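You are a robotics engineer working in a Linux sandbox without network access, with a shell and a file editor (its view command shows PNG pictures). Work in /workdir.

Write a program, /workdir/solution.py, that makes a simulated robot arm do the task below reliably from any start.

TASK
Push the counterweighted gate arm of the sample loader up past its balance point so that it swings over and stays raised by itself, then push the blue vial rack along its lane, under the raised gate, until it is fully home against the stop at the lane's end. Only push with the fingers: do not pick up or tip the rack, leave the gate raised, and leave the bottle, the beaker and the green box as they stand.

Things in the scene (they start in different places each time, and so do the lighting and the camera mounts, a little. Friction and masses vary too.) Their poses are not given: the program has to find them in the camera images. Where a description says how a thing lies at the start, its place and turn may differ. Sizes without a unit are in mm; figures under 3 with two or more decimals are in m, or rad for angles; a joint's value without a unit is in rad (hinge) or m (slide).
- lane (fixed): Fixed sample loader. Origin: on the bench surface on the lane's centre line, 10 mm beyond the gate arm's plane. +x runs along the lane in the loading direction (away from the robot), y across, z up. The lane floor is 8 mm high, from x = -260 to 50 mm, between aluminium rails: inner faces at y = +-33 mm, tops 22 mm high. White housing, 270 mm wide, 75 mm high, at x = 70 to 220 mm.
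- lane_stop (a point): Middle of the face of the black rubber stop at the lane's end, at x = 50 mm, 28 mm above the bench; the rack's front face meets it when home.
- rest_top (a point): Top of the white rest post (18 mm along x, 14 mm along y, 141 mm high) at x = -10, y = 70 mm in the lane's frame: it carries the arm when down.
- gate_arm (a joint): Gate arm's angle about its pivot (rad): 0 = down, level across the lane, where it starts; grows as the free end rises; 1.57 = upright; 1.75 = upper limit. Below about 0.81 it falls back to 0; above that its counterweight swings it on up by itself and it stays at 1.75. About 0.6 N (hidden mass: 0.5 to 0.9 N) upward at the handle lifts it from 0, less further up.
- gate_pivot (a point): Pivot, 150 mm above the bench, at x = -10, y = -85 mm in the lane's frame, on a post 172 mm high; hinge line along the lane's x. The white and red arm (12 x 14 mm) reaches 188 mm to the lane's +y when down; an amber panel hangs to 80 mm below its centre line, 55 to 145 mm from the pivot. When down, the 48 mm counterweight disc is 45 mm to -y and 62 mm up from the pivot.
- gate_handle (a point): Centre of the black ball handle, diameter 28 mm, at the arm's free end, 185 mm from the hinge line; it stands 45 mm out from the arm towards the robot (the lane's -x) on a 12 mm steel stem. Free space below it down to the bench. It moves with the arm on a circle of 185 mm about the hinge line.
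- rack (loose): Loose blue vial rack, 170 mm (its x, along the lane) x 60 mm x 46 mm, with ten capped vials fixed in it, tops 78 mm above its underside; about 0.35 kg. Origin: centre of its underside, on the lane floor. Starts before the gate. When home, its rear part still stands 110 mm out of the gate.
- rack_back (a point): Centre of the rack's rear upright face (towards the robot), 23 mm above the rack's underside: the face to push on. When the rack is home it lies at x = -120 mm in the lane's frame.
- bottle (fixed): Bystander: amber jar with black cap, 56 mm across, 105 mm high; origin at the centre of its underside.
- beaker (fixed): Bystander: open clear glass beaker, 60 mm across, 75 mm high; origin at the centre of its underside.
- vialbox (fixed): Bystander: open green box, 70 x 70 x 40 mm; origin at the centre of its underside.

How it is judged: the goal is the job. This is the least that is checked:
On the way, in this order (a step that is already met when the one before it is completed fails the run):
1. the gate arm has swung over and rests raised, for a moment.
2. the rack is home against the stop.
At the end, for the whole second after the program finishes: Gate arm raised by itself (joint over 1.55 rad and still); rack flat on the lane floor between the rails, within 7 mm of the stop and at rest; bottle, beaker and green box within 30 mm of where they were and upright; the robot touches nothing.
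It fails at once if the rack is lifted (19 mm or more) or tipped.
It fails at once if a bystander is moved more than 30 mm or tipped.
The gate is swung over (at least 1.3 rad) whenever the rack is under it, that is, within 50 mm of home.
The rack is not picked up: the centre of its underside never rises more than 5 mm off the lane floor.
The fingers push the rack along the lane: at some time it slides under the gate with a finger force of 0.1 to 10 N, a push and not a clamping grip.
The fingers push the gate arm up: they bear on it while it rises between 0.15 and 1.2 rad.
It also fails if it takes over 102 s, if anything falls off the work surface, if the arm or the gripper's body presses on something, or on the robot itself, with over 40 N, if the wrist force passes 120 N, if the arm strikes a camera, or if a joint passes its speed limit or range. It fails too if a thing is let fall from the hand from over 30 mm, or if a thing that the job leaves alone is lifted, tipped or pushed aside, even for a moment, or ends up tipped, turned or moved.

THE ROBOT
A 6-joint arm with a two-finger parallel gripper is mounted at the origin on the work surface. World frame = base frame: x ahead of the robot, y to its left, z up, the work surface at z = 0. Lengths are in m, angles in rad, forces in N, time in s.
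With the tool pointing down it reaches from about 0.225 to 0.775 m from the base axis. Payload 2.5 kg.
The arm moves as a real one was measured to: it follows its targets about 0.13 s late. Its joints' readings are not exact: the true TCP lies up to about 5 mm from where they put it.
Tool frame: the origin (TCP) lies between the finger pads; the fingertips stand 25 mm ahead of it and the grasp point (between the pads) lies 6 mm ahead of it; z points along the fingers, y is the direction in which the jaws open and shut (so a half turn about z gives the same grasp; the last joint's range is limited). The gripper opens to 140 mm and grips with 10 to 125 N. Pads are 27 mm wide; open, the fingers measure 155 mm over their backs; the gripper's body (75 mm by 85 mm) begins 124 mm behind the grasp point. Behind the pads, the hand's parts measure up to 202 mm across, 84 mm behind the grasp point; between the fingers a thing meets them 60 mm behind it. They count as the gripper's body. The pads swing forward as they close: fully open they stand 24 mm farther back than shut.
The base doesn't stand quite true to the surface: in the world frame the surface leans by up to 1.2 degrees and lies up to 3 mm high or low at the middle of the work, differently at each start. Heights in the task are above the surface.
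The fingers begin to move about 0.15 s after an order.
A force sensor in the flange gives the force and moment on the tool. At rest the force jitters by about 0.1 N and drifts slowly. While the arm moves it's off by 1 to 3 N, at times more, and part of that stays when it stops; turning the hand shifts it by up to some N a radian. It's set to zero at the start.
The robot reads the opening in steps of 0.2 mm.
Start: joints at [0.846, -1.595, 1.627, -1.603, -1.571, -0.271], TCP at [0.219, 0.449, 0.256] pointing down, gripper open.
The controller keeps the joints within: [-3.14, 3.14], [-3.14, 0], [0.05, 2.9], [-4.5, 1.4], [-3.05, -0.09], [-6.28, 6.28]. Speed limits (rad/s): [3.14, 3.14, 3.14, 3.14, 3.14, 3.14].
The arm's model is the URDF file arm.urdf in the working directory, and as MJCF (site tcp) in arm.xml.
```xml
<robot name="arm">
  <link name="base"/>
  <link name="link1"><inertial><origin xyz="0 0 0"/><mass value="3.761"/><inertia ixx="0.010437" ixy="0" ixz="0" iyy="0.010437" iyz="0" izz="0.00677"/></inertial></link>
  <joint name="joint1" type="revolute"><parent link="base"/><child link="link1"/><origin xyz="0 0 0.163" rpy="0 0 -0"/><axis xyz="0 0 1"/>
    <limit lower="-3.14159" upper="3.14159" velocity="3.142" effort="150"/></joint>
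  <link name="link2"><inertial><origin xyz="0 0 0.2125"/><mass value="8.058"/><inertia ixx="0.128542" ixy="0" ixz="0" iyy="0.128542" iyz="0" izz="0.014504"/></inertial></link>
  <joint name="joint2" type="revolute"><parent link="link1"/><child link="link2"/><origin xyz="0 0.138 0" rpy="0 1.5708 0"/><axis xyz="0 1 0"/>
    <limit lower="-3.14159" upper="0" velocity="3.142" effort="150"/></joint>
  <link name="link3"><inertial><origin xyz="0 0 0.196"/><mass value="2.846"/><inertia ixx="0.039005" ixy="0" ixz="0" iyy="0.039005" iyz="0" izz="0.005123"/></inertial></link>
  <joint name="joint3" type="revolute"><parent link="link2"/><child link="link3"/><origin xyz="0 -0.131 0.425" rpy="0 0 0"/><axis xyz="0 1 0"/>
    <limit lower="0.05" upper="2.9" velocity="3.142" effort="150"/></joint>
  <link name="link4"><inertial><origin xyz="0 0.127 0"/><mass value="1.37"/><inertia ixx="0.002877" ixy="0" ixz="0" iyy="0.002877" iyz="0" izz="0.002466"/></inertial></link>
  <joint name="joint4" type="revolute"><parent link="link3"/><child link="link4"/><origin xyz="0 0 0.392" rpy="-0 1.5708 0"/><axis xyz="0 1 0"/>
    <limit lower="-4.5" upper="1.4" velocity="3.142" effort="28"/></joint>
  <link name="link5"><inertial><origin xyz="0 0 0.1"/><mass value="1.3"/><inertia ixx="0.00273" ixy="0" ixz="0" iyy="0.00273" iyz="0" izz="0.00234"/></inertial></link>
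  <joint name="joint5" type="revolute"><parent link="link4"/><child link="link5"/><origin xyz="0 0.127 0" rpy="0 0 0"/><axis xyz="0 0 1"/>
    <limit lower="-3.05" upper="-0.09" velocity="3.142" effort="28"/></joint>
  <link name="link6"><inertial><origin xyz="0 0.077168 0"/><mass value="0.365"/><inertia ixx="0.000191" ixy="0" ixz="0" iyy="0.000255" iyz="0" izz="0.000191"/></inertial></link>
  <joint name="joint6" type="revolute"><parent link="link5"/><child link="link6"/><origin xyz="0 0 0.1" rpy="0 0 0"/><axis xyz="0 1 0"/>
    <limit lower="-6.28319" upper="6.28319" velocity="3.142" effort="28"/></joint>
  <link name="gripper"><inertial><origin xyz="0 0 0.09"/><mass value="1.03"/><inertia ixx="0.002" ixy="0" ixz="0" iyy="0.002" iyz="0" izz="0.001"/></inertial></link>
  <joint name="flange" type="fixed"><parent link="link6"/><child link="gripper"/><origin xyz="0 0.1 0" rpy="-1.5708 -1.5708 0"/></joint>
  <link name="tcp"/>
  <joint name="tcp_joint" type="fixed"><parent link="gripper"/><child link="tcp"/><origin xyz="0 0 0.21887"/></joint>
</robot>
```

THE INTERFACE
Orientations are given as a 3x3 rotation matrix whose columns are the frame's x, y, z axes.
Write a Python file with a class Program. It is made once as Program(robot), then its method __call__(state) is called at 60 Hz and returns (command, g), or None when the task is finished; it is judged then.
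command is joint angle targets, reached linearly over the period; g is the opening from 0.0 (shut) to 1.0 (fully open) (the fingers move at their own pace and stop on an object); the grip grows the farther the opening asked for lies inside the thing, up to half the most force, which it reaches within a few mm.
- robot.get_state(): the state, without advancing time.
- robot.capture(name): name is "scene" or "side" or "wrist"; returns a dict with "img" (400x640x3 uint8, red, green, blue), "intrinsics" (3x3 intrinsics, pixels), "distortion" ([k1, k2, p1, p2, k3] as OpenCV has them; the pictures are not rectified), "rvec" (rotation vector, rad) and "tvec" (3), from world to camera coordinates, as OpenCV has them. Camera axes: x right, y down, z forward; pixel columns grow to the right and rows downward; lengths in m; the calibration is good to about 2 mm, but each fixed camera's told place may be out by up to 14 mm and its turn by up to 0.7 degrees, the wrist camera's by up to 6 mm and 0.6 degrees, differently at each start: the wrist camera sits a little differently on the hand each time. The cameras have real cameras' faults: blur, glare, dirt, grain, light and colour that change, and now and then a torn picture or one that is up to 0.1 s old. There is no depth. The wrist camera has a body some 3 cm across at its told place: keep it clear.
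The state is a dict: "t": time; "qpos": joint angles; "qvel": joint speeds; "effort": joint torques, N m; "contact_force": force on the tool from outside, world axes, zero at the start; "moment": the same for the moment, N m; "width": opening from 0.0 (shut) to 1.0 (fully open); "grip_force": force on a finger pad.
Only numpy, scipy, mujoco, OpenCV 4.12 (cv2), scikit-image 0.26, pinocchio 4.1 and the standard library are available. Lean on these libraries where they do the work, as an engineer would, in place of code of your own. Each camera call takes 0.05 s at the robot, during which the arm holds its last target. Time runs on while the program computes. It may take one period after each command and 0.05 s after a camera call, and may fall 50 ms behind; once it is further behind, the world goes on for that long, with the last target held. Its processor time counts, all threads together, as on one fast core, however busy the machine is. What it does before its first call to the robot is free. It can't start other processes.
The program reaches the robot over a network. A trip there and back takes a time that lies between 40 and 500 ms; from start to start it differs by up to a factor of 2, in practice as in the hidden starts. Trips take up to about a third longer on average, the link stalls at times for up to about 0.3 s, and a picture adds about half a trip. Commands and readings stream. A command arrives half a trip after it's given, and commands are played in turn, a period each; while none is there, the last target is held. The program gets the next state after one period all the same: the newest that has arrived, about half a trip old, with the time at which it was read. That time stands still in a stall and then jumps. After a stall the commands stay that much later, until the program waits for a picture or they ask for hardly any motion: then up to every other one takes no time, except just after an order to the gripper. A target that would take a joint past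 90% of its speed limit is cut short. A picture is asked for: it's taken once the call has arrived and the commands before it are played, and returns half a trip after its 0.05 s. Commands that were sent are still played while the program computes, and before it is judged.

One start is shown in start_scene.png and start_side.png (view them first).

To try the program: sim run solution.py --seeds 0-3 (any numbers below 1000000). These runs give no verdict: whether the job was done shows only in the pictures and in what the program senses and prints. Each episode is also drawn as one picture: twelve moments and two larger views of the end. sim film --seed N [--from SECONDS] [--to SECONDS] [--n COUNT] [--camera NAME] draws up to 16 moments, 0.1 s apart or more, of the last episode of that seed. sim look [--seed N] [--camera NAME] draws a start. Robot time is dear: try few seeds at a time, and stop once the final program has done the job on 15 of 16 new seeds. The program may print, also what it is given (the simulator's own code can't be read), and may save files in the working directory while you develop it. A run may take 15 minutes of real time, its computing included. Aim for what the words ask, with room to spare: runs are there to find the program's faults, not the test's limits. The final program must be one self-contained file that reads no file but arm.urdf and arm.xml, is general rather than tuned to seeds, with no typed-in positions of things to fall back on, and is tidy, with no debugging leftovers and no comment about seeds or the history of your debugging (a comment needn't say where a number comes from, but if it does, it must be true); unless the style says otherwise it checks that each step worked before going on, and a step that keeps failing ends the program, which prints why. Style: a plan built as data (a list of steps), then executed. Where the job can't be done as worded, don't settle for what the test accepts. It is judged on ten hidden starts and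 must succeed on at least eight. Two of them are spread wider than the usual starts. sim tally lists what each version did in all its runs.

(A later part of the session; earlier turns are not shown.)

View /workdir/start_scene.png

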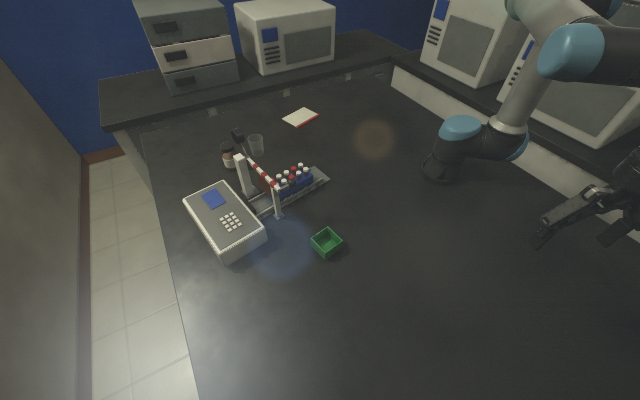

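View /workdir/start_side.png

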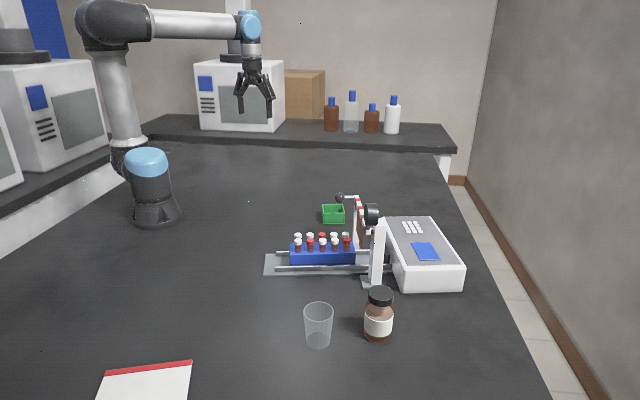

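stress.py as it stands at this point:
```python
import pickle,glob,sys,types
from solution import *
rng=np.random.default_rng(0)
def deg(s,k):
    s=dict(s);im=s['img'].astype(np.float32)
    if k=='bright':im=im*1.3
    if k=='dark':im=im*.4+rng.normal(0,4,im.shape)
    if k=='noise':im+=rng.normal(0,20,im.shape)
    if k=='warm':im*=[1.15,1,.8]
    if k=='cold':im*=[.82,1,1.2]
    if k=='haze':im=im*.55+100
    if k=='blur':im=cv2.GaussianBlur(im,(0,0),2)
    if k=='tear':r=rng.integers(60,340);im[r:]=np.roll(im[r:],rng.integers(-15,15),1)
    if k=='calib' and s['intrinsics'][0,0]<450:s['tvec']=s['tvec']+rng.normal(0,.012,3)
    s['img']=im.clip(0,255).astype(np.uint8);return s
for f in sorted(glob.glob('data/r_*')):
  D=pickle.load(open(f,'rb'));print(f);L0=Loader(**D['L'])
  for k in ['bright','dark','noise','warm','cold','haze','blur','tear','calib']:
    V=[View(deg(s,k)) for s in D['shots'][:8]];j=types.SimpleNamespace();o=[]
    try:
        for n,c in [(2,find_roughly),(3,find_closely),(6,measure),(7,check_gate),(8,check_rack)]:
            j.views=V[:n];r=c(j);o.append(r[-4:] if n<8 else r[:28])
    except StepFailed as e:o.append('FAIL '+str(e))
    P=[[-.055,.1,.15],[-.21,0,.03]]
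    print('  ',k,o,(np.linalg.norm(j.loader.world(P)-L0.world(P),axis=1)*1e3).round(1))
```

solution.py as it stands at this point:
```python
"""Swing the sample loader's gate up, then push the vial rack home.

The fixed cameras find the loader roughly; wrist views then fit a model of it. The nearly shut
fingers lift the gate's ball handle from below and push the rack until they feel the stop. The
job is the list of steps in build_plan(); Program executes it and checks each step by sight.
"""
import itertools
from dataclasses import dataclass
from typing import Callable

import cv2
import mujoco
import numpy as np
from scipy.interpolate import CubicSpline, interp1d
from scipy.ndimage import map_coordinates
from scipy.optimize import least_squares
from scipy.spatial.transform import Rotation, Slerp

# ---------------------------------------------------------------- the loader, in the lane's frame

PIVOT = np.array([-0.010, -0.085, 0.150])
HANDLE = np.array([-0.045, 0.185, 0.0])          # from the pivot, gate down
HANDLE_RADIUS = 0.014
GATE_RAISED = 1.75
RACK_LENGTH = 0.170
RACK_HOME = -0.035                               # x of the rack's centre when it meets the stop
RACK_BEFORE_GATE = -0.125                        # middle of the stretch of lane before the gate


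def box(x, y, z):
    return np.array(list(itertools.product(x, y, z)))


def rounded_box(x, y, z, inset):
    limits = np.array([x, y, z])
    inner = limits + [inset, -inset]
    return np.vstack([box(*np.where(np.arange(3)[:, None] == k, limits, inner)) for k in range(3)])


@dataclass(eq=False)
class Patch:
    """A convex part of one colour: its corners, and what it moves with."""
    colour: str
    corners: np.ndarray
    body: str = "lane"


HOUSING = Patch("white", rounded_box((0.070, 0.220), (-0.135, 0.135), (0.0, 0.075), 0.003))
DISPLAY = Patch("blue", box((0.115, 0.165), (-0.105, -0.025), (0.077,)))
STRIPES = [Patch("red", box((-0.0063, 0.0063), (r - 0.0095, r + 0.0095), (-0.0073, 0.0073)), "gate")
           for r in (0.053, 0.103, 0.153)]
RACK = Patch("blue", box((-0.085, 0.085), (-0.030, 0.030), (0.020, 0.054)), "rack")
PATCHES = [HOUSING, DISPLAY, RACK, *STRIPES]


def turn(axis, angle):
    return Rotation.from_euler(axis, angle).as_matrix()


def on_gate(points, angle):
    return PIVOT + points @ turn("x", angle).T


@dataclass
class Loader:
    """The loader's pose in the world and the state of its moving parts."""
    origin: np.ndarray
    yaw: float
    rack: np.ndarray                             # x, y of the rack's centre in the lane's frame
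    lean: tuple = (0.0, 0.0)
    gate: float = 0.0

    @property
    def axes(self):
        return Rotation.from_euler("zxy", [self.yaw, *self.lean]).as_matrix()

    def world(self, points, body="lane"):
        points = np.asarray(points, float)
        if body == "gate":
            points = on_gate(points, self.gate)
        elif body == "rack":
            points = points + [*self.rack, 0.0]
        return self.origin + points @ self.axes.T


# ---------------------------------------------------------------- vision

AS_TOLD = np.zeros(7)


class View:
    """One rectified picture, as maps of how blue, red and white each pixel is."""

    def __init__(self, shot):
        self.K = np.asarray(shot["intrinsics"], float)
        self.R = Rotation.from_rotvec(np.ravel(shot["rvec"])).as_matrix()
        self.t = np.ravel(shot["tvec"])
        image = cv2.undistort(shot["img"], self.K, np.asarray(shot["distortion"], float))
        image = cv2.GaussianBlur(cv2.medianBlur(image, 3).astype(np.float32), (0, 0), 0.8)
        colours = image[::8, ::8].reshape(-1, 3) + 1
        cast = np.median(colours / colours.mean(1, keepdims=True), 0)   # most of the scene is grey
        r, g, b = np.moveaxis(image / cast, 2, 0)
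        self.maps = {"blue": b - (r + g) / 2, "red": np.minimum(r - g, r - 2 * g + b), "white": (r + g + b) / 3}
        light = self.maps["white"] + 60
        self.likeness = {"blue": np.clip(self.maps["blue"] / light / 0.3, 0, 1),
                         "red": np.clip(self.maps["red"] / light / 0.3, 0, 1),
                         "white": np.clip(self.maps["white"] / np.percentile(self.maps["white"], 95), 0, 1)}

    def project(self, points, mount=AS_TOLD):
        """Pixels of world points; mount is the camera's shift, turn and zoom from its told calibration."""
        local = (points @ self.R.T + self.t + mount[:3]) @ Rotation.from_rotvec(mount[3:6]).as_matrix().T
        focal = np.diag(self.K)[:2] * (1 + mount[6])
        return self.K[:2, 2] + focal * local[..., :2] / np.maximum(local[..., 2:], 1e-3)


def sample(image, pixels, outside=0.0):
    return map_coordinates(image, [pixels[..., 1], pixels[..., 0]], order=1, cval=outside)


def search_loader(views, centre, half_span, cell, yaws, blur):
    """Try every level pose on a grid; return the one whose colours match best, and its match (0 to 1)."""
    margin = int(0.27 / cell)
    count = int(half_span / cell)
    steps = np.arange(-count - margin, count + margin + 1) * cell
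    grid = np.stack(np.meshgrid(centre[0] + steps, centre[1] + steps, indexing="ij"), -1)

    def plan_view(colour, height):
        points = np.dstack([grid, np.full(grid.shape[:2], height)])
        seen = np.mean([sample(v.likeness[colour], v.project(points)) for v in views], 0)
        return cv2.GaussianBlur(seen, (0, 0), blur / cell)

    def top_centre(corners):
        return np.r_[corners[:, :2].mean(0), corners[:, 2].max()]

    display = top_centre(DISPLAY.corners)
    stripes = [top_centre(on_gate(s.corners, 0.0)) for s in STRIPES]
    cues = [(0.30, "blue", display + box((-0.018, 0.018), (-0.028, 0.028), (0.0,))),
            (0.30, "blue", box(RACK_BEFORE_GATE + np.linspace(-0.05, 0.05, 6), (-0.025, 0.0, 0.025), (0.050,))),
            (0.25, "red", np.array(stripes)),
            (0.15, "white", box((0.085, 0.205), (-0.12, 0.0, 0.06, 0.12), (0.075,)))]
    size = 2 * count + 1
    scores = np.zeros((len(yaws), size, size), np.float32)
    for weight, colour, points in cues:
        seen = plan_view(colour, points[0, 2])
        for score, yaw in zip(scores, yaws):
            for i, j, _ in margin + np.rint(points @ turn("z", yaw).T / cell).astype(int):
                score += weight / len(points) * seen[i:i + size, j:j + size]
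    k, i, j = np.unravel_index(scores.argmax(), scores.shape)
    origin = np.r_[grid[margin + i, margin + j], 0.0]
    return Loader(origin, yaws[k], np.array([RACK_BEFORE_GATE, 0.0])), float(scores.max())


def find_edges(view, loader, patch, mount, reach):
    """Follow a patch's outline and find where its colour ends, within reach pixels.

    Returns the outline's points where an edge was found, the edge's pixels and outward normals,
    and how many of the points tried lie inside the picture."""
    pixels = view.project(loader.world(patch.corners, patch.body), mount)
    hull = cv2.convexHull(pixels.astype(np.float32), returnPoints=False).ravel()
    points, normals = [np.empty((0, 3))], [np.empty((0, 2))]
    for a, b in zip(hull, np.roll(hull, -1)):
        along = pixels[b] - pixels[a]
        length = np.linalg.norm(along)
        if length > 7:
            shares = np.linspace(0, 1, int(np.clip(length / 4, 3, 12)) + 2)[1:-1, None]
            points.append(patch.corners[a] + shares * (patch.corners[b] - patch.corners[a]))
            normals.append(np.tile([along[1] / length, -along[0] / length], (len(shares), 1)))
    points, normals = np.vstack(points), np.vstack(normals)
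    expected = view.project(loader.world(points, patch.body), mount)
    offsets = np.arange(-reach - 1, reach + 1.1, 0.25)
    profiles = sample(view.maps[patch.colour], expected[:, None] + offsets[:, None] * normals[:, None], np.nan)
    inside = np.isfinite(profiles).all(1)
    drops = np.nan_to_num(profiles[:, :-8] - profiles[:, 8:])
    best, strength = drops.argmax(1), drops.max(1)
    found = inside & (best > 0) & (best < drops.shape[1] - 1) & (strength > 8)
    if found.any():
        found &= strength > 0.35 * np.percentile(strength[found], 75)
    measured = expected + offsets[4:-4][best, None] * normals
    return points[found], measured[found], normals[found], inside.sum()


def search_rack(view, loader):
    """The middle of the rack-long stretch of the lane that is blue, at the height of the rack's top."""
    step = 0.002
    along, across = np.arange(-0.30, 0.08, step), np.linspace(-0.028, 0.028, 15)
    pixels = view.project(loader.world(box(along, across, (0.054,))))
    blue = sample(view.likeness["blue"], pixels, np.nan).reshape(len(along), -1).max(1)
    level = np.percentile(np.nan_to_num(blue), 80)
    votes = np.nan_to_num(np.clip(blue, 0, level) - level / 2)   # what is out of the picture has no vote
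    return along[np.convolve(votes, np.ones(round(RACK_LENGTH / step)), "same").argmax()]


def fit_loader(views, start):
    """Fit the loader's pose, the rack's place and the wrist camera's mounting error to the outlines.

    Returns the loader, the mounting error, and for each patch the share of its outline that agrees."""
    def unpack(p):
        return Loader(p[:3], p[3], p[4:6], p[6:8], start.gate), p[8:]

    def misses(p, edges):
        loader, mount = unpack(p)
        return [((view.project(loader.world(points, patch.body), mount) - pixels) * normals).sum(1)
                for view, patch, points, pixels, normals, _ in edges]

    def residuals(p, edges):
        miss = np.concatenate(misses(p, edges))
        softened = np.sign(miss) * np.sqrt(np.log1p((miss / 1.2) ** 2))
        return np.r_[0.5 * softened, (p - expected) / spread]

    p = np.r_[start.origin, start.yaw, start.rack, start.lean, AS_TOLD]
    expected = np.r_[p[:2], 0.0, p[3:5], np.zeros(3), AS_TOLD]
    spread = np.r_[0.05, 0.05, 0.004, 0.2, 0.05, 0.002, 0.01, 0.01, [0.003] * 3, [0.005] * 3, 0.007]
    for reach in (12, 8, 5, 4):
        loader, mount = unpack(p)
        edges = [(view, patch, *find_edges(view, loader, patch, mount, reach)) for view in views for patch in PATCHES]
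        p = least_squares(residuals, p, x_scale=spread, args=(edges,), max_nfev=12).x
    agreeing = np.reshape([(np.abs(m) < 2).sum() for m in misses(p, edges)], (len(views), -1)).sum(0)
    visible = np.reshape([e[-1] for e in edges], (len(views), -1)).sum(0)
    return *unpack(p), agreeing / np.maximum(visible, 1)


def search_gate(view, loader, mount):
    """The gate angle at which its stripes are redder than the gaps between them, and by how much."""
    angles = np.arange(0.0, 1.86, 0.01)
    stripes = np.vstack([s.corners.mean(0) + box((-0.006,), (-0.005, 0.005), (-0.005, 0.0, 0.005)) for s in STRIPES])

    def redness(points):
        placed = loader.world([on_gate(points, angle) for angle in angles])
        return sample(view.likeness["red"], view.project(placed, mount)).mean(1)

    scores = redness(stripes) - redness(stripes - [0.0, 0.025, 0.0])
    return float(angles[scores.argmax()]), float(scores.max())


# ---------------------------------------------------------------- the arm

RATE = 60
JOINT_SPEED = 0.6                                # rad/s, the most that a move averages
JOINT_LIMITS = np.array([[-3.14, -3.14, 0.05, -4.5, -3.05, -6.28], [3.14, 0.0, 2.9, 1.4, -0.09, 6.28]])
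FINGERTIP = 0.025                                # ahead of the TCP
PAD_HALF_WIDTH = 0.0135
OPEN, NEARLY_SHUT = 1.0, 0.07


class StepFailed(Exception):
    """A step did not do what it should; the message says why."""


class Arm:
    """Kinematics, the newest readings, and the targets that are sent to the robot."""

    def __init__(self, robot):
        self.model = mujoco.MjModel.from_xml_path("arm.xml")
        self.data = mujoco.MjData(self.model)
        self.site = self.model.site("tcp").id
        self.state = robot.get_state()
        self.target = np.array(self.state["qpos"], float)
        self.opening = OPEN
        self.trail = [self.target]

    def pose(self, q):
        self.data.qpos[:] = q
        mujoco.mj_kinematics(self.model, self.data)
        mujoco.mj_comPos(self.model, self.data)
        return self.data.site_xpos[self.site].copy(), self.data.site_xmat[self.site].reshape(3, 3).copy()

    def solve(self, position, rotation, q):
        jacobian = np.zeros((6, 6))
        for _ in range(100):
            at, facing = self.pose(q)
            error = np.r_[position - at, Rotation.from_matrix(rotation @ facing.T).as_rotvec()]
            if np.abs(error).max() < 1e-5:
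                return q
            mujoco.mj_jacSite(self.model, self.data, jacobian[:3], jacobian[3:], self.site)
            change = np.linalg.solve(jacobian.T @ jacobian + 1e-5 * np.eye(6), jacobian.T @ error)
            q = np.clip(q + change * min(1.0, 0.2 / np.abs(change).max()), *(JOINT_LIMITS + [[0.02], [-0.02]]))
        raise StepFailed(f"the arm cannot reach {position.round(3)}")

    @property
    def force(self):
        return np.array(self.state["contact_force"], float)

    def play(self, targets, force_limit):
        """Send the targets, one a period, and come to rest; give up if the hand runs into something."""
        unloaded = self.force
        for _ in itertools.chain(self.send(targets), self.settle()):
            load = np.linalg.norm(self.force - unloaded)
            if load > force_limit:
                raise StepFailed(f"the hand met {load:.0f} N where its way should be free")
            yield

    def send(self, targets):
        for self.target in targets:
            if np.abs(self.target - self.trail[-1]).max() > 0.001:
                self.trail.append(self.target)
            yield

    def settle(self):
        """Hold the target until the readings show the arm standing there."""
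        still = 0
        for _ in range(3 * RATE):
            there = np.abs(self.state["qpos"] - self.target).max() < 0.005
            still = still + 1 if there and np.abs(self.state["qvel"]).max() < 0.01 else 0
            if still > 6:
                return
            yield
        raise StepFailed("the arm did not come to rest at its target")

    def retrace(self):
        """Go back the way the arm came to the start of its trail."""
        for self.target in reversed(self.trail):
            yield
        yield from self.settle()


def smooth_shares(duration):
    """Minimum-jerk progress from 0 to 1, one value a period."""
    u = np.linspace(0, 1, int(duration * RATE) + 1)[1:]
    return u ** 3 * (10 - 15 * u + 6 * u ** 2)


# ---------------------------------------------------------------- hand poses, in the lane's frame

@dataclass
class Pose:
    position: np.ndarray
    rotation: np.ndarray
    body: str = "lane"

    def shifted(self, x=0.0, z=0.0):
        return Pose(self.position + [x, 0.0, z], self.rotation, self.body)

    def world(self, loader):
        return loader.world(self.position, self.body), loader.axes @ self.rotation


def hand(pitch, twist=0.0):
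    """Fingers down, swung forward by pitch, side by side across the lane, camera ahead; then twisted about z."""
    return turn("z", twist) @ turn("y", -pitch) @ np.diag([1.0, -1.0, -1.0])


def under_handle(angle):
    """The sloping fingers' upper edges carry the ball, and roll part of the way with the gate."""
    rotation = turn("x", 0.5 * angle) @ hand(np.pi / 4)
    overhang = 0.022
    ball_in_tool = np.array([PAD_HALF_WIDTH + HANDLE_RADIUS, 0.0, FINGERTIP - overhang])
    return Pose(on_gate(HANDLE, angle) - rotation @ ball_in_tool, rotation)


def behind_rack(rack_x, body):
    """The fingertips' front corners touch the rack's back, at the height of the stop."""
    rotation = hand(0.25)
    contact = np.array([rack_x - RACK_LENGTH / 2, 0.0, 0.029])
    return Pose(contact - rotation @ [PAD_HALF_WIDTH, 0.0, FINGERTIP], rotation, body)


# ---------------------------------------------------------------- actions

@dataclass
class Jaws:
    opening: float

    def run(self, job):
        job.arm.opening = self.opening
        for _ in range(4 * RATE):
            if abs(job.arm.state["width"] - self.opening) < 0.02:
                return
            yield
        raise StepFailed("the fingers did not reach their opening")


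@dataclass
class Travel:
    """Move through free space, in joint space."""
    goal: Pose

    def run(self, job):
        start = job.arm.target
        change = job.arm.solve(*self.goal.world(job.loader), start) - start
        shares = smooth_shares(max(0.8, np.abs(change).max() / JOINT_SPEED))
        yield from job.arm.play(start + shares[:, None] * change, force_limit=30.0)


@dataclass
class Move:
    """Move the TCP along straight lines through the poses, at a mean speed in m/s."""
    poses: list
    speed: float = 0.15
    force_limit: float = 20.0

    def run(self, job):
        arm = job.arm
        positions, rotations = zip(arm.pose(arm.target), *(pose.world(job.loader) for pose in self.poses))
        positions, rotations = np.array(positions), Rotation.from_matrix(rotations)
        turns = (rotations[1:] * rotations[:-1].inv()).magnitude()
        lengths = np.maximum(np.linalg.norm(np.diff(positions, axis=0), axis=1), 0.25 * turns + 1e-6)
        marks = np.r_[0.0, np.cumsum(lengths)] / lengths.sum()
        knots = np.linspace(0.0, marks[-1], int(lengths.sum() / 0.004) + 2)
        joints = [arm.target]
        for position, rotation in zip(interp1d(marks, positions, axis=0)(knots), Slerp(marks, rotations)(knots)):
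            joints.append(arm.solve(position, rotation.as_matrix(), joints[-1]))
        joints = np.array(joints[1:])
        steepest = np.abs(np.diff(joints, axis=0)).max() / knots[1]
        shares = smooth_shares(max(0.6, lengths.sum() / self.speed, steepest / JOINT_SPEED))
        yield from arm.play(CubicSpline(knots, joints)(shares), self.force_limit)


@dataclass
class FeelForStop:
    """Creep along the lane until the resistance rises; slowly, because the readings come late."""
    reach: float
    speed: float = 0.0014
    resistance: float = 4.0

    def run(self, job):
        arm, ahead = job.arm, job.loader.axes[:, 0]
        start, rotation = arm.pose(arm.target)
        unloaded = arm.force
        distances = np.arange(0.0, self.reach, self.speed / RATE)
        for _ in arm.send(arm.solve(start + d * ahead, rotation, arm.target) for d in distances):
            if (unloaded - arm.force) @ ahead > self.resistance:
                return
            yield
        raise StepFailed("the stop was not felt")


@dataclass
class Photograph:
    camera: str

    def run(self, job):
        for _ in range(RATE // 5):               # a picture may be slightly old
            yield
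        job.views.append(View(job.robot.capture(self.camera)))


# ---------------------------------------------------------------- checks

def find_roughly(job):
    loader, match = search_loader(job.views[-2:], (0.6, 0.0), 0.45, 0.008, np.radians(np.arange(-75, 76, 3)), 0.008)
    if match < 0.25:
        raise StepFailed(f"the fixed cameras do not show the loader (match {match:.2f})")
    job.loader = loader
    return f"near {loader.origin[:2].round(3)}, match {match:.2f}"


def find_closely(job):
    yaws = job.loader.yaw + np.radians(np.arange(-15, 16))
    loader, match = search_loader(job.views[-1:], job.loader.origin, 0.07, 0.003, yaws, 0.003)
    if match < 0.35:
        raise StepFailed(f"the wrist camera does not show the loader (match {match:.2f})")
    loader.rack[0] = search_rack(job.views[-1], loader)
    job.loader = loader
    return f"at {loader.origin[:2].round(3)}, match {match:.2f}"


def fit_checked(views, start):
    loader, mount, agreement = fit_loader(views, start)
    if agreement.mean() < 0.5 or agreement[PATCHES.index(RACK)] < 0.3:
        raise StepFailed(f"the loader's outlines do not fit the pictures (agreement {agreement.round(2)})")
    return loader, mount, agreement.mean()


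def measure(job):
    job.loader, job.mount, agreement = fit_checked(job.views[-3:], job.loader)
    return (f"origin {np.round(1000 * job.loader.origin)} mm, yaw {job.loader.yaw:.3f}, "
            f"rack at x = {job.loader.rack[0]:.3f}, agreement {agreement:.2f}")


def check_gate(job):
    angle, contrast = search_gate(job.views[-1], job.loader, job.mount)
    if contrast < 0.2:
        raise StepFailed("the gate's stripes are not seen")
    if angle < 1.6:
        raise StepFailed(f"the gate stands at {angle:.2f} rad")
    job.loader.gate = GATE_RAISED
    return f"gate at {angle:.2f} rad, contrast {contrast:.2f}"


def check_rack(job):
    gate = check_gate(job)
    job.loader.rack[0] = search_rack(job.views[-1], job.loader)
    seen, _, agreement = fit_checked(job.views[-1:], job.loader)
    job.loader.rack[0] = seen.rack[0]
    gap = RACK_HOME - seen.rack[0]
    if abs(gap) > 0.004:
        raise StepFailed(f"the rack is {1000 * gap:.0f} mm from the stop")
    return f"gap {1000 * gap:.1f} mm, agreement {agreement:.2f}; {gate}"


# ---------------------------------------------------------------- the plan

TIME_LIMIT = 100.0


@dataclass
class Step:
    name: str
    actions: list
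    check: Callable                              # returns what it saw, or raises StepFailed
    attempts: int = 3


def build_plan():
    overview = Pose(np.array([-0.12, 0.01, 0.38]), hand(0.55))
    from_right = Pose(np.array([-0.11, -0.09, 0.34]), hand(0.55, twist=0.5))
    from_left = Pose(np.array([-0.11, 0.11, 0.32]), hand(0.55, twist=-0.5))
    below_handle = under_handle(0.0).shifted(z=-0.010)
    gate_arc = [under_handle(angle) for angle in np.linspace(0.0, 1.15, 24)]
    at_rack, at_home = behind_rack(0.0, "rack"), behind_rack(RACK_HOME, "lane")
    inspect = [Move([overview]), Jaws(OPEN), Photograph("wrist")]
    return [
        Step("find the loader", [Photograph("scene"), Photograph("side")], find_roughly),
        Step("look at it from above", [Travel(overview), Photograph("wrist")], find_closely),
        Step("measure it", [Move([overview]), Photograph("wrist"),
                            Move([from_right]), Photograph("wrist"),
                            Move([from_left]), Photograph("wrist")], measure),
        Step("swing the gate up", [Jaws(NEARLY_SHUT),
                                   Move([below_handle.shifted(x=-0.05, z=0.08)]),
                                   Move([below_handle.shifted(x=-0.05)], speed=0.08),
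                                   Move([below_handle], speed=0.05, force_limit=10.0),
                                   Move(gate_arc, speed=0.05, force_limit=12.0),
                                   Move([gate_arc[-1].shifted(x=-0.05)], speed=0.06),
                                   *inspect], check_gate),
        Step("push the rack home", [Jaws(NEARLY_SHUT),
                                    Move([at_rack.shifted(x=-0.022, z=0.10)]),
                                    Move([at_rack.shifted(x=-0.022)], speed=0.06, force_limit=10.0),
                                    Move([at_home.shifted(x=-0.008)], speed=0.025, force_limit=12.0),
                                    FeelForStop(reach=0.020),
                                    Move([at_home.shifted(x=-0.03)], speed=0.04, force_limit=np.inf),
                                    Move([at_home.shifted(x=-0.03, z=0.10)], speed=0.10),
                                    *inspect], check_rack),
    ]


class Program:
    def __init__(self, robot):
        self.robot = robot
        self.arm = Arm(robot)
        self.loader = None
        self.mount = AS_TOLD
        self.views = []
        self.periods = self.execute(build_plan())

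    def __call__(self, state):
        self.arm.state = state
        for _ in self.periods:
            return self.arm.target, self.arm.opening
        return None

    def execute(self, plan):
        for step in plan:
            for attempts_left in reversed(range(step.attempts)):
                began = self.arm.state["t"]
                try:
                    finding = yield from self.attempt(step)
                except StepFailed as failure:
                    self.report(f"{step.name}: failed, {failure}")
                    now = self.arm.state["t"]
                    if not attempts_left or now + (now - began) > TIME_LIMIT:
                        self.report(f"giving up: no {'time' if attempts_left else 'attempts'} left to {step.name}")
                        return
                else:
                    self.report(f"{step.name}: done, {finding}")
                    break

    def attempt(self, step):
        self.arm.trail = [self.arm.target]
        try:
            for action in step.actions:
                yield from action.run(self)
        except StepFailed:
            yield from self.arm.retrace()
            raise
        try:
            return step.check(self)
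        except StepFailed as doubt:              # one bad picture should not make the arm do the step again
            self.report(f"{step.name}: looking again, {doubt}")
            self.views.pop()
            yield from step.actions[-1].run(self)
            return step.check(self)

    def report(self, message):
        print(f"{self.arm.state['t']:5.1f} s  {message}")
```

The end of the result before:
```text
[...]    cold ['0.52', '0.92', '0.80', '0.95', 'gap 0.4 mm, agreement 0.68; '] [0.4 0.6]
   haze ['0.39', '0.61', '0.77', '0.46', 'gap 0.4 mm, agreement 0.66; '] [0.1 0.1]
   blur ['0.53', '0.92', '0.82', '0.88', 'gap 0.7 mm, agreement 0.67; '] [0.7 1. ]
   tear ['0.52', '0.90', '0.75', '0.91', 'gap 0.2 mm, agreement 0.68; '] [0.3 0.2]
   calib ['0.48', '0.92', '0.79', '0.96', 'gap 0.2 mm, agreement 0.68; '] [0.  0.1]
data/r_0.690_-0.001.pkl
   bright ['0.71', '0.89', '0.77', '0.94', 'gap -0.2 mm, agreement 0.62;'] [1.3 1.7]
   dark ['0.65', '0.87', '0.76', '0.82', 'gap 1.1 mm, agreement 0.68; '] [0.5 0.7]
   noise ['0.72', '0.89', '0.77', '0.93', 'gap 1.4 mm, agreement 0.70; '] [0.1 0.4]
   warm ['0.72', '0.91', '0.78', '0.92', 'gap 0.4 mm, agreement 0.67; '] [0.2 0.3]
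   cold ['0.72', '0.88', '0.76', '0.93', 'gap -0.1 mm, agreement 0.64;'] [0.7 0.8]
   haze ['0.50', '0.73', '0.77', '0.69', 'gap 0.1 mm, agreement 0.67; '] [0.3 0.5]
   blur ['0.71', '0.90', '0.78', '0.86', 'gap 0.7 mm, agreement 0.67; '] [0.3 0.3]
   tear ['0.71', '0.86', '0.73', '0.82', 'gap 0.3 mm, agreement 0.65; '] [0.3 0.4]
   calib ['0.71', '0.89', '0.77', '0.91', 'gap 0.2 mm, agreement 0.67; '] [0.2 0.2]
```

```bash
cd /workdir; python - <<'E'
s=open('solution.py').read()
s=s.replace("def fit_loader(views, start):","def fit_loader(views, start, start_mount):")
s=s.replace("start.lean, AS_TOLD]","start.lean, start_mount]").replace("np.zeros(3), AS_TOLD]","np.zeros(3), start_mount]")
s=s.replace("def fit_checked(views, start):\n    loader, mount, agreement = fit_loader(views, start)","def fit_checked(job, views):\n    loader, mount, agreement = fit_loader(views, job.loader, job.mount)")
s=s.replace("fit_checked(job.views[-3:], job.loader)","fit_checked(job, job.views[-3:])").replace("fit_checked(job.views[-1:], job.loader)","fit_checked(job, job.views[-1:])")
s=s.replace("match < 0.35","match < 0.25").replace("agreement.mean() < 0.5","agreement.mean() < 0.45").replace("range(3 * RATE)","range(4 * RATE)")
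open('solution.py','w').write(s)
E
python stress.py | grep -E "FAIL|0.5[0-9];|data"; cat > mock.py <<'E'
import pickle
from solution import *
S=pickle.load(open('data/r_0.690_-0.001.pkl','rb'))['shots']
for mode in ['knock','nostop']:
    class R:
        n=0
        def get_state(s):return dict(qpos=np.array([0.846,-1.595,1.627,-1.603,-1.571,-0.271]),t=0,contact_force=np.zeros(3),qvel=np.zeros(6),width=1)
        def capture(s,n):s.n+=1;return S[min(s.n,8)-1]
    r=R();P=Program(r);st=r.get_state();vm=0;hit=0
    while (o:=P(st)) is not None:
        vm=max(vm,np.abs(o[0]-st['qpos']).max()*60);f=np.zeros(3)
        if P.loader is not None:
            p=(P.arm.pose(o[0])[0]-P.loader.origin)@P.loader.axes
            if mode=='knock':
                if p[2]<.13 and p[1]>.08 and hit<3:f[2]=25;hit+=1
                if p[2]<.06 and p[0]>-.139:f[0]=-8
        st=dict(st,qpos=o[0],width=o[1],t=st['t']+1/60,contact_force=f)
    print('max speed',vm)
E
python mock.py; cat solution.py
```

```text
data/r_0.617_-0.153.pkl
  0.4 s  find the loader: done, near [0.68 0.  ], match 0.72
  2.5 s  look at it from above: done, at [0.689 0.003], match 0.90
  8.3 s  measure it: done, origin [690.  -1.   0.] mm, yaw -0.165, rack at x = -0.118, agreement 0.77
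 12.9 s  swing the gate up: failed, the hand met 25 N where its way should be free
 23.6 s  swing the gate up: done, gate at 1.76 rad, contrast 0.91
 40.9 s  push the rack home: done, gap 0.2 mm, agreement 0.67; gate at 1.75 rad, contrast 0.92
max speed 1.1346978125360296
  0.4 s  find the loader: done, near [0.68 0.  ], match 0.72
  2.5 s  look at it from above: done, at [0.689 0.003], match 0.90
  8.3 s  measure it: done, origin [690.  -1.   0.] mm, yaw -0.165, rack at x = -0.118, agreement 0.77
 19.1 s  swing the gate up: done, gate at 1.76 rad, contrast 0.91
 47.3 s  push the rack home: failed, the stop was not felt
 75.6 s  push the rack home: failed, the stop was not felt
 75.6 s  giving up: no time left to push the rack home
max speed 1.1346978125360296
"""Swing the sample loader's gate up, then push the vial rack home.

The fixed cameras find the loader roughly; wrist views then fit a model of it. The nearly shut
fingers lift the gate's ball handle from below and push the rack until they feel the stop. The
job is the list of steps in build_plan(); Program executes it and checks each step by sight.
"""
import itertools
from dataclasses import dataclass
from typing import Callable

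import cv2
import mujoco
import numpy as np
from scipy.interpolate import CubicSpline, interp1d
from scipy.ndimage import map_coordinates
from scipy.optimize import least_squares
from scipy.spatial.transform import Rotation, Slerp

# ---------------------------------------------------------------- the loader, in the lane's frame

PIVOT = np.array([-0.010, -0.085, 0.150])
HANDLE = np.array([-0.045, 0.185, 0.0])          # from the pivot, gate down
HANDLE_RADIUS = 0.014
GATE_RAISED = 1.75
RACK_LENGTH = 0.170
RACK_HOME = -0.035                               # x of the rack's centre when it meets the stop
RACK_BEFORE_GATE = -0.125                        # middle of the stretch of lane before the gate


def box(x, y, z):
    return np.array(list(itertools.product(x, y, z)))


def rounded_box(x, y, z, inset):
    limits = np.array([x, y, z])
    inner = limits + [inset, -inset]
    return np.vstack([box(*np.where(np.arange(3)[:, None] == k, limits, inner)) for k in range(3)])


@dataclass(eq=False)
class Patch:
    """A convex part of one colour: its corners, and what it moves with."""
    colour: str
    corners: np.ndarray
    body: str = "lane"


HOUSING = Patch("white", rounded_box((0.070, 0.220), (-0.135, 0.135), (0.0, 0.075), 0.003))
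DISPLAY = Patch("blue", box((0.115, 0.165), (-0.105, -0.025), (0.077,)))
STRIPES = [Patch("red", box((-0.0063, 0.0063), (r - 0.0095, r + 0.0095), (-0.0073, 0.0073)), "gate")
           for r in (0.053, 0.103, 0.153)]
RACK = Patch("blue", box((-0.085, 0.085), (-0.030, 0.030), (0.020, 0.054)), "rack")
PATCHES = [HOUSING, DISPLAY, RACK, *STRIPES]


def turn(axis, angle):
    return Rotation.from_euler(axis, angle).as_matrix()


def on_gate(points, angle):
    return PIVOT + points @ turn("x", angle).T


@dataclass
class Loader:
    """The loader's pose in the world and the state of its moving parts."""
    origin: np.ndarray
    yaw: float
    rack: np.ndarray                             # x, y of the rack's centre in the lane's frame
    lean: tuple = (0.0, 0.0)
    gate: float = 0.0

    @property
    def axes(self):
        return Rotation.from_euler("zxy", [self.yaw, *self.lean]).as_matrix()

    def world(self, points, body="lane"):
        points = np.asarray(points, float)
        if body == "gate":
            points = on_gate(points, self.gate)
        elif body == "rack":
            points = points + [*self.rack, 0.0]
        return self.origin + points @ self.axes.T


# ---------------------------------------------------------------- vision

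AS_TOLD = np.zeros(7)


class View:
    """One rectified picture, as maps of how blue, red and white each pixel is."""

    def __init__(self, shot):
        self.K = np.asarray(shot["intrinsics"], float)
        self.R = Rotation.from_rotvec(np.ravel(shot["rvec"])).as_matrix()
        self.t = np.ravel(shot["tvec"])
        image = cv2.undistort(shot["img"], self.K, np.asarray(shot["distortion"], float))
        image = cv2.GaussianBlur(cv2.medianBlur(image, 3).astype(np.float32), (0, 0), 0.8)
        colours = image[::8, ::8].reshape(-1, 3) + 1
        cast = np.median(colours / colours.mean(1, keepdims=True), 0)   # most of the scene is grey
        r, g, b = np.moveaxis(image / cast, 2, 0)
        self.maps = {"blue": b - (r + g) / 2, "red": np.minimum(r - g, r - 2 * g + b), "white": (r + g + b) / 3}
        light = self.maps["white"] + 60
        self.likeness = {"blue": np.clip(self.maps["blue"] / light / 0.3, 0, 1),
                         "red": np.clip(self.maps["red"] / light / 0.3, 0, 1),
                         "white": np.clip(self.maps["white"] / np.percentile(self.maps["white"], 95), 0, 1)}

    def project(self, points, mount=AS_TOLD):
        """Pixels of world points; mount is the camera's shift, turn and zoom from its told calibration."""
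        local = (points @ self.R.T + self.t + mount[:3]) @ Rotation.from_rotvec(mount[3:6]).as_matrix().T
        focal = np.diag(self.K)[:2] * (1 + mount[6])
        return self.K[:2, 2] + focal * local[..., :2] / np.maximum(local[..., 2:], 1e-3)


def sample(image, pixels, outside=0.0):
    return map_coordinates(image, [pixels[..., 1], pixels[..., 0]], order=1, cval=outside)


def search_loader(views, centre, half_span, cell, yaws, blur):
    """Try every level pose on a grid; return the one whose colours match best, and its match (0 to 1)."""
    margin = int(0.27 / cell)
    count = int(half_span / cell)
    steps = np.arange(-count - margin, count + margin + 1) * cell
    grid = np.stack(np.meshgrid(centre[0] + steps, centre[1] + steps, indexing="ij"), -1)

    def plan_view(colour, height):
        points = np.dstack([grid, np.full(grid.shape[:2], height)])
        seen = np.mean([sample(v.likeness[colour], v.project(points)) for v in views], 0)
        return cv2.GaussianBlur(seen, (0, 0), blur / cell)

    def top_centre(corners):
        return np.r_[corners[:, :2].mean(0), corners[:, 2].max()]

    display = top_centre(DISPLAY.corners)
    stripes = [top_centre(on_gate(s.corners, 0.0)) for s in STRIPES]
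    cues = [(0.30, "blue", display + box((-0.018, 0.018), (-0.028, 0.028), (0.0,))),
            (0.30, "blue", box(RACK_BEFORE_GATE + np.linspace(-0.05, 0.05, 6), (-0.025, 0.0, 0.025), (0.050,))),
            (0.25, "red", np.array(stripes)),
            (0.15, "white", box((0.085, 0.205), (-0.12, 0.0, 0.06, 0.12), (0.075,)))]
    size = 2 * count + 1
    scores = np.zeros((len(yaws), size, size), np.float32)
    for weight, colour, points in cues:
        seen = plan_view(colour, points[0, 2])
        for score, yaw in zip(scores, yaws):
            for i, j, _ in margin + np.rint(points @ turn("z", yaw).T / cell).astype(int):
                score += weight / len(points) * seen[i:i + size, j:j + size]
    k, i, j = np.unravel_index(scores.argmax(), scores.shape)
    origin = np.r_[grid[margin + i, margin + j], 0.0]
    return Loader(origin, yaws[k], np.array([RACK_BEFORE_GATE, 0.0])), float(scores.max())


def find_edges(view, loader, patch, mount, reach):
    """Follow a patch's outline and find where its colour ends, within reach pixels.

    Returns the outline's points where an edge was found, the edge's pixels and outward normals,
    and how many of the points tried lie inside the picture."""
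    pixels = view.project(loader.world(patch.corners, patch.body), mount)
    hull = cv2.convexHull(pixels.astype(np.float32), returnPoints=False).ravel()
    points, normals = [np.empty((0, 3))], [np.empty((0, 2))]
    for a, b in zip(hull, np.roll(hull, -1)):
        along = pixels[b] - pixels[a]
        length = np.linalg.norm(along)
        if length > 7:
            shares = np.linspace(0, 1, int(np.clip(length / 4, 3, 12)) + 2)[1:-1, None]
            points.append(patch.corners[a] + shares * (patch.corners[b] - patch.corners[a]))
            normals.append(np.tile([along[1] / length, -along[0] / length], (len(shares), 1)))
    points, normals = np.vstack(points), np.vstack(normals)
    expected = view.project(loader.world(points, patch.body), mount)
    offsets = np.arange(-reach - 1, reach + 1.1, 0.25)
    profiles = sample(view.maps[patch.colour], expected[:, None] + offsets[:, None] * normals[:, None], np.nan)
    inside = np.isfinite(profiles).all(1)
    drops = np.nan_to_num(profiles[:, :-8] - profiles[:, 8:])
    best, strength = drops.argmax(1), drops.max(1)
    found = inside & (best > 0) & (best < drops.shape[1] - 1) & (strength > 8)
    if found.any():
        found &= strength > 0.35 * np.percentile(strength[found], 75)
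    measured = expected + offsets[4:-4][best, None] * normals
    return points[found], measured[found], normals[found], inside.sum()


def search_rack(view, loader):
    """The middle of the rack-long stretch of the lane that is blue, at the height of the rack's top."""
    step = 0.002
    along, across = np.arange(-0.30, 0.08, step), np.linspace(-0.028, 0.028, 15)
    pixels = view.project(loader.world(box(along, across, (0.054,))))
    blue = sample(view.likeness["blue"], pixels, np.nan).reshape(len(along), -1).max(1)
    level = np.percentile(np.nan_to_num(blue), 80)
    votes = np.nan_to_num(np.clip(blue, 0, level) - level / 2)   # what is out of the picture has no vote
    return along[np.convolve(votes, np.ones(round(RACK_LENGTH / step)), "same").argmax()]


def fit_loader(views, start, start_mount):
    """Fit the loader's pose, the rack's place and the wrist camera's mounting error to the outlines.

    Returns the loader, the mounting error, and for each patch the share of its outline that agrees."""
    def unpack(p):
        return Loader(p[:3], p[3], p[4:6], p[6:8], start.gate), p[8:]

    def misses(p, edges):
        loader, mount = unpack(p)
        return [((view.project(loader.world(points, patch.body), mount) - pixels) * normals).sum(1)
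                for view, patch, points, pixels, normals, _ in edges]

    def residuals(p, edges):
        miss = np.concatenate(misses(p, edges))
        softened = np.sign(miss) * np.sqrt(np.log1p((miss / 1.2) ** 2))
        return np.r_[0.5 * softened, (p - expected) / spread]

    p = np.r_[start.origin, start.yaw, start.rack, start.lean, start_mount]
    expected = np.r_[p[:2], 0.0, p[3:5], np.zeros(3), start_mount]
    spread = np.r_[0.05, 0.05, 0.004, 0.2, 0.05, 0.002, 0.01, 0.01, [0.003] * 3, [0.005] * 3, 0.007]
    for reach in (12, 8, 5, 4):
        loader, mount = unpack(p)
        edges = [(view, patch, *find_edges(view, loader, patch, mount, reach)) for view in views for patch in PATCHES]
        p = least_squares(residuals, p, x_scale=spread, args=(edges,), max_nfev=12).x
    agreeing = np.reshape([(np.abs(m) < 2).sum() for m in misses(p, edges)], (len(views), -1)).sum(0)
    visible = np.reshape([e[-1] for e in edges], (len(views), -1)).sum(0)
    return *unpack(p), agreeing / np.maximum(visible, 1)


def search_gate(view, loader, mount):
    """The gate angle at which its stripes are redder than the gaps between them, and by how much."""
    angles = np.arange(0.0, 1.86, 0.01)
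    stripes = np.vstack([s.corners.mean(0) + box((-0.006,), (-0.005, 0.005), (-0.005, 0.0, 0.005)) for s in STRIPES])

    def redness(points):
        placed = loader.world([on_gate(points, angle) for angle in angles])
        return sample(view.likeness["red"], view.project(placed, mount)).mean(1)

    scores = redness(stripes) - redness(stripes - [0.0, 0.025, 0.0])
    return float(angles[scores.argmax()]), float(scores.max())


# ---------------------------------------------------------------- the arm

RATE = 60
JOINT_SPEED = 0.6                                # rad/s, the most that a move averages
JOINT_LIMITS = np.array([[-3.14, -3.14, 0.05, -4.5, -3.05, -6.28], [3.14, 0.0, 2.9, 1.4, -0.09, 6.28]])
FINGERTIP = 0.025                                # ahead of the TCP
PAD_HALF_WIDTH = 0.0135
OPEN, NEARLY_SHUT = 1.0, 0.07


class StepFailed(Exception):
    """A step did not do what it should; the message says why."""


class Arm:
    """Kinematics, the newest readings, and the targets that are sent to the robot."""

    def __init__(self, robot):
        self.model = mujoco.MjModel.from_xml_path("arm.xml")
        self.data = mujoco.MjData(self.model)
        self.site = self.model.site("tcp").id
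        self.state = robot.get_state()
        self.target = np.array(self.state["qpos"], float)
        self.opening = OPEN
        self.trail = [self.target]

    def pose(self, q):
        self.data.qpos[:] = q
        mujoco.mj_kinematics(self.model, self.data)
        mujoco.mj_comPos(self.model, self.data)
        return self.data.site_xpos[self.site].copy(), self.data.site_xmat[self.site].reshape(3, 3).copy()

    def solve(self, position, rotation, q):
        jacobian = np.zeros((6, 6))
        for _ in range(100):
            at, facing = self.pose(q)
            error = np.r_[position - at, Rotation.from_matrix(rotation @ facing.T).as_rotvec()]
            if np.abs(error).max() < 1e-5:
                return q
            mujoco.mj_jacSite(self.model, self.data, jacobian[:3], jacobian[3:], self.site)
            change = np.linalg.solve(jacobian.T @ jacobian + 1e-5 * np.eye(6), jacobian.T @ error)
            q = np.clip(q + change * min(1.0, 0.2 / np.abs(change).max()), *(JOINT_LIMITS + [[0.02], [-0.02]]))
        raise StepFailed(f"the arm cannot reach {position.round(3)}")

    @property
    def force(self):
        return np.array(self.state["contact_force"], float)

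    def play(self, targets, force_limit):
        """Send the targets, one a period, and come to rest; give up if the hand runs into something."""
        unloaded = self.force
        for _ in itertools.chain(self.send(targets), self.settle()):
            load = np.linalg.norm(self.force - unloaded)
            if load > force_limit:
                raise StepFailed(f"the hand met {load:.0f} N where its way should be free")
            yield

    def send(self, targets):
        for self.target in targets:
            if np.abs(self.target - self.trail[-1]).max() > 0.001:
                self.trail.append(self.target)
            yield

    def settle(self):
        """Hold the target until the readings show the arm standing there."""
        still = 0
        for _ in range(4 * RATE):
            there = np.abs(self.state["qpos"] - self.target).max() < 0.005
            still = still + 1 if there and np.abs(self.state["qvel"]).max() < 0.01 else 0
            if still > 6:
                return
            yield
        raise StepFailed("the arm did not come to rest at its target")

    def retrace(self):
        """Go back the way the arm came to the start of its trail."""
        for self.target in reversed(self.trail):
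            yield
        yield from self.settle()


def smooth_shares(duration):
    """Minimum-jerk progress from 0 to 1, one value a period."""
    u = np.linspace(0, 1, int(duration * RATE) + 1)[1:]
    return u ** 3 * (10 - 15 * u + 6 * u ** 2)


# ---------------------------------------------------------------- hand poses, in the lane's frame

@dataclass
class Pose:
    position: np.ndarray
    rotation: np.ndarray
    body: str = "lane"

    def shifted(self, x=0.0, z=0.0):
        return Pose(self.position + [x, 0.0, z], self.rotation, self.body)

    def world(self, loader):
        return loader.world(self.position, self.body), loader.axes @ self.rotation


def hand(pitch, twist=0.0):
    """Fingers down, swung forward by pitch, side by side across the lane, camera ahead; then twisted about z."""
    return turn("z", twist) @ turn("y", -pitch) @ np.diag([1.0, -1.0, -1.0])


def under_handle(angle):
    """The sloping fingers' upper edges carry the ball, and roll part of the way with the gate."""
    rotation = turn("x", 0.5 * angle) @ hand(np.pi / 4)
    overhang = 0.022
    ball_in_tool = np.array([PAD_HALF_WIDTH + HANDLE_RADIUS, 0.0, FINGERTIP - overhang])
    return Pose(on_gate(HANDLE, angle) - rotation @ ball_in_tool, rotation)


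def behind_rack(rack_x, body):
    """The fingertips' front corners touch the rack's back, at the height of the stop."""
    rotation = hand(0.25)
    contact = np.array([rack_x - RACK_LENGTH / 2, 0.0, 0.029])
    return Pose(contact - rotation @ [PAD_HALF_WIDTH, 0.0, FINGERTIP], rotation, body)


# ---------------------------------------------------------------- actions

@dataclass
class Jaws:
    opening: float

    def run(self, job):
        job.arm.opening = self.opening
        for _ in range(4 * RATE):
            if abs(job.arm.state["width"] - self.opening) < 0.02:
                return
            yield
        raise StepFailed("the fingers did not reach their opening")


@dataclass
class Travel:
    """Move through free space, in joint space."""
    goal: Pose

    def run(self, job):
        start = job.arm.target
        change = job.arm.solve(*self.goal.world(job.loader), start) - start
        shares = smooth_shares(max(0.8, np.abs(change).max() / JOINT_SPEED))
        yield from job.arm.play(start + shares[:, None] * change, force_limit=30.0)


@dataclass
class Move:
    """Move the TCP along straight lines through the poses, at a mean speed in m/s."""
    poses: list
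    speed: float = 0.15
    force_limit: float = 20.0

    def run(self, job):
        arm = job.arm
        positions, rotations = zip(arm.pose(arm.target), *(pose.world(job.loader) for pose in self.poses))
        positions, rotations = np.array(positions), Rotation.from_matrix(rotations)
        turns = (rotations[1:] * rotations[:-1].inv()).magnitude()
        lengths = np.maximum(np.linalg.norm(np.diff(positions, axis=0), axis=1), 0.25 * turns + 1e-6)
        marks = np.r_[0.0, np.cumsum(lengths)] / lengths.sum()
        knots = np.linspace(0.0, marks[-1], int(lengths.sum() / 0.004) + 2)
        joints = [arm.target]
        for position, rotation in zip(interp1d(marks, positions, axis=0)(knots), Slerp(marks, rotations)(knots)):
            joints.append(arm.solve(position, rotation.as_matrix(), joints[-1]))
        joints = np.array(joints[1:])
        steepest = np.abs(np.diff(joints, axis=0)).max() / knots[1]
        shares = smooth_shares(max(0.6, lengths.sum() / self.speed, steepest / JOINT_SPEED))
        yield from arm.play(CubicSpline(knots, joints)(shares), self.force_limit)


@dataclass
class FeelForStop:
    """Creep along the lane until the resistance rises; slowly, because the readings come late."""
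    reach: float
    speed: float = 0.0014
    resistance: float = 4.0

    def run(self, job):
        arm, ahead = job.arm, job.loader.axes[:, 0]
        start, rotation = arm.pose(arm.target)
        unloaded = arm.force
        distances = np.arange(0.0, self.reach, self.speed / RATE)
        for _ in arm.send(arm.solve(start + d * ahead, rotation, arm.target) for d in distances):
            if (unloaded - arm.force) @ ahead > self.resistance:
                return
            yield
        raise StepFailed("the stop was not felt")


@dataclass
class Photograph:
    camera: str

    def run(self, job):
        for _ in range(RATE // 5):               # a picture may be slightly old
            yield
        job.views.append(View(job.robot.capture(self.camera)))


# ---------------------------------------------------------------- checks

def find_roughly(job):
    loader, match = search_loader(job.views[-2:], (0.6, 0.0), 0.45, 0.008, np.radians(np.arange(-75, 76, 3)), 0.008)
    if match < 0.25:
        raise StepFailed(f"the fixed cameras do not show the loader (match {match:.2f})")
    job.loader = loader
    return f"near {loader.origin[:2].round(3)}, match {match:.2f}"


def find_closely(job):
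    yaws = job.loader.yaw + np.radians(np.arange(-15, 16))
    loader, match = search_loader(job.views[-1:], job.loader.origin, 0.07, 0.003, yaws, 0.003)
    if match < 0.25:
        raise StepFailed(f"the wrist camera does not show the loader (match {match:.2f})")
    loader.rack[0] = search_rack(job.views[-1], loader)
    job.loader = loader
    return f"at {loader.origin[:2].round(3)}, match {match:.2f}"


def fit_checked(job, views):
    loader, mount, agreement = fit_loader(views, job.loader, job.mount)
    if agreement.mean() < 0.45 or agreement[PATCHES.index(RACK)] < 0.3:
        raise StepFailed(f"the loader's outlines do not fit the pictures (agreement {agreement.round(2)})")
    return loader, mount, agreement.mean()


def measure(job):
    job.loader, job.mount, agreement = fit_checked(job, job.views[-3:])
    return (f"origin {np.round(1000 * job.loader.origin)} mm, yaw {job.loader.yaw:.3f}, "
            f"rack at x = {job.loader.rack[0]:.3f}, agreement {agreement:.2f}")


def check_gate(job):
    angle, contrast = search_gate(job.views[-1], job.loader, job.mount)
    if contrast < 0.2:
        raise StepFailed("the gate's stripes are not seen")
    if angle < 1.6:
        raise StepFailed(f"the gate stands at {angle:.2f} rad")
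    job.loader.gate = GATE_RAISED
    return f"gate at {angle:.2f} rad, contrast {contrast:.2f}"


def check_rack(job):
    gate = check_gate(job)
    job.loader.rack[0] = search_rack(job.views[-1], job.loader)
    seen, _, agreement = fit_checked(job, job.views[-1:])
    job.loader.rack[0] = seen.rack[0]
    gap = RACK_HOME - seen.rack[0]
    if abs(gap) > 0.004:
        raise StepFailed(f"the rack is {1000 * gap:.0f} mm from the stop")
    return f"gap {1000 * gap:.1f} mm, agreement {agreement:.2f}; {gate}"


# ---------------------------------------------------------------- the plan

TIME_LIMIT = 100.0


@dataclass
class Step:
    name: str
    actions: list
    check: Callable                              # returns what it saw, or raises StepFailed
    attempts: int = 3


def build_plan():
    overview = Pose(np.array([-0.12, 0.01, 0.38]), hand(0.55))
    from_right = Pose(np.array([-0.11, -0.09, 0.34]), hand(0.55, twist=0.5))
    from_left = Pose(np.array([-0.11, 0.11, 0.32]), hand(0.55, twist=-0.5))
    below_handle = under_handle(0.0).shifted(z=-0.010)
    gate_arc = [under_handle(angle) for angle in np.linspace(0.0, 1.15, 24)]
    at_rack, at_home = behind_rack(0.0, "rack"), behind_rack(RACK_HOME, "lane")
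    inspect = [Move([overview]), Jaws(OPEN), Photograph("wrist")]
    return [
        Step("find the loader", [Photograph("scene"), Photograph("side")], find_roughly),
        Step("look at it from above", [Travel(overview), Photograph("wrist")], find_closely),
        Step("measure it", [Move([overview]), Photograph("wrist"),
                            Move([from_right]), Photograph("wrist"),
                            Move([from_left]), Photograph("wrist")], measure),
        Step("swing the gate up", [Jaws(NEARLY_SHUT),
                                   Move([below_handle.shifted(x=-0.05, z=0.08)]),
                                   Move([below_handle.shifted(x=-0.05)], speed=0.08),
                                   Move([below_handle], speed=0.05, force_limit=10.0),
                                   Move(gate_arc, speed=0.05, force_limit=12.0),
                                   Move([gate_arc[-1].shifted(x=-0.05)], speed=0.06),
                                   *inspect], check_gate),
        Step("push the rack home", [Jaws(NEARLY_SHUT),
                                    Move([at_rack.shifted(x=-0.022, z=0.10)]),
                                    Move([at_rack.shifted(x=-0.022)], speed=0.06, force_limit=10.0),
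                                    Move([at_home.shifted(x=-0.008)], speed=0.025, force_limit=12.0),
                                    FeelForStop(reach=0.020),
                                    Move([at_home.shifted(x=-0.03)], speed=0.04, force_limit=np.inf),
                                    Move([at_home.shifted(x=-0.03, z=0.10)], speed=0.10),
                                    *inspect], check_rack),
    ]


class Program:
    def __init__(self, robot):
        self.robot = robot
        self.arm = Arm(robot)
        self.loader = None
        self.mount = AS_TOLD
        self.views = []
        self.periods = self.execute(build_plan())

    def __call__(self, state):
        self.arm.state = state
        for _ in self.periods:
            return self.arm.target, self.arm.opening
        return None

    def execute(self, plan):
        for step in plan:
            for attempts_left in reversed(range(step.attempts)):
                began = self.arm.state["t"]
                try:
                    finding = yield from self.attempt(step)
                except StepFailed as failure:
                    self.report(f"{step.name}: failed, {failure}")
                    now = self.arm.state["t"]
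                    if not attempts_left or now + (now - began) > TIME_LIMIT:
                        self.report(f"giving up: no {'time' if attempts_left else 'attempts'} left to {step.name}")
                        return
                else:
                    self.report(f"{step.name}: done, {finding}")
                    break

    def attempt(self, step):
        self.arm.trail = [self.arm.target]
        try:
            for action in step.actions:
                yield from action.run(self)
        except StepFailed:
            yield from self.arm.retrace()
            raise
        try:
            return step.check(self)
        except StepFailed as doubt:              # one bad picture should not make the arm do the step again
            self.report(f"{step.name}: looking again, {doubt}")
            self.views.pop()
            yield from step.actions[-1].run(self)
            return step.check(self)

    def report(self, message):
        print(f"{self.arm.state['t']:5.1f} s  {message}")
Traceback (most recent call last):
  File "/workdir/stress.py", line 22, in <module>
    j.views=V[:n];r=c(j);o.append(r[-4:] if n<8 else r[:28])
                    ~^^^
  File "/workdir/solution.py", line 465, in measure
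    job.loader, job.mount, agreement = fit_checked(job, job.views[-3:])
                                       ~~~~~~~~~~~^^^^^^^^^^^^^^^^^^^^^
  File "/workdir/solution.py", line 458, in fit_checked
    loader, mount, agreement = fit_loader(views, job.loader, job.mount)
                                                             ^^^^^^^^^
AttributeError: 'types.SimpleNamespace' object has no attribute 'mount'
```

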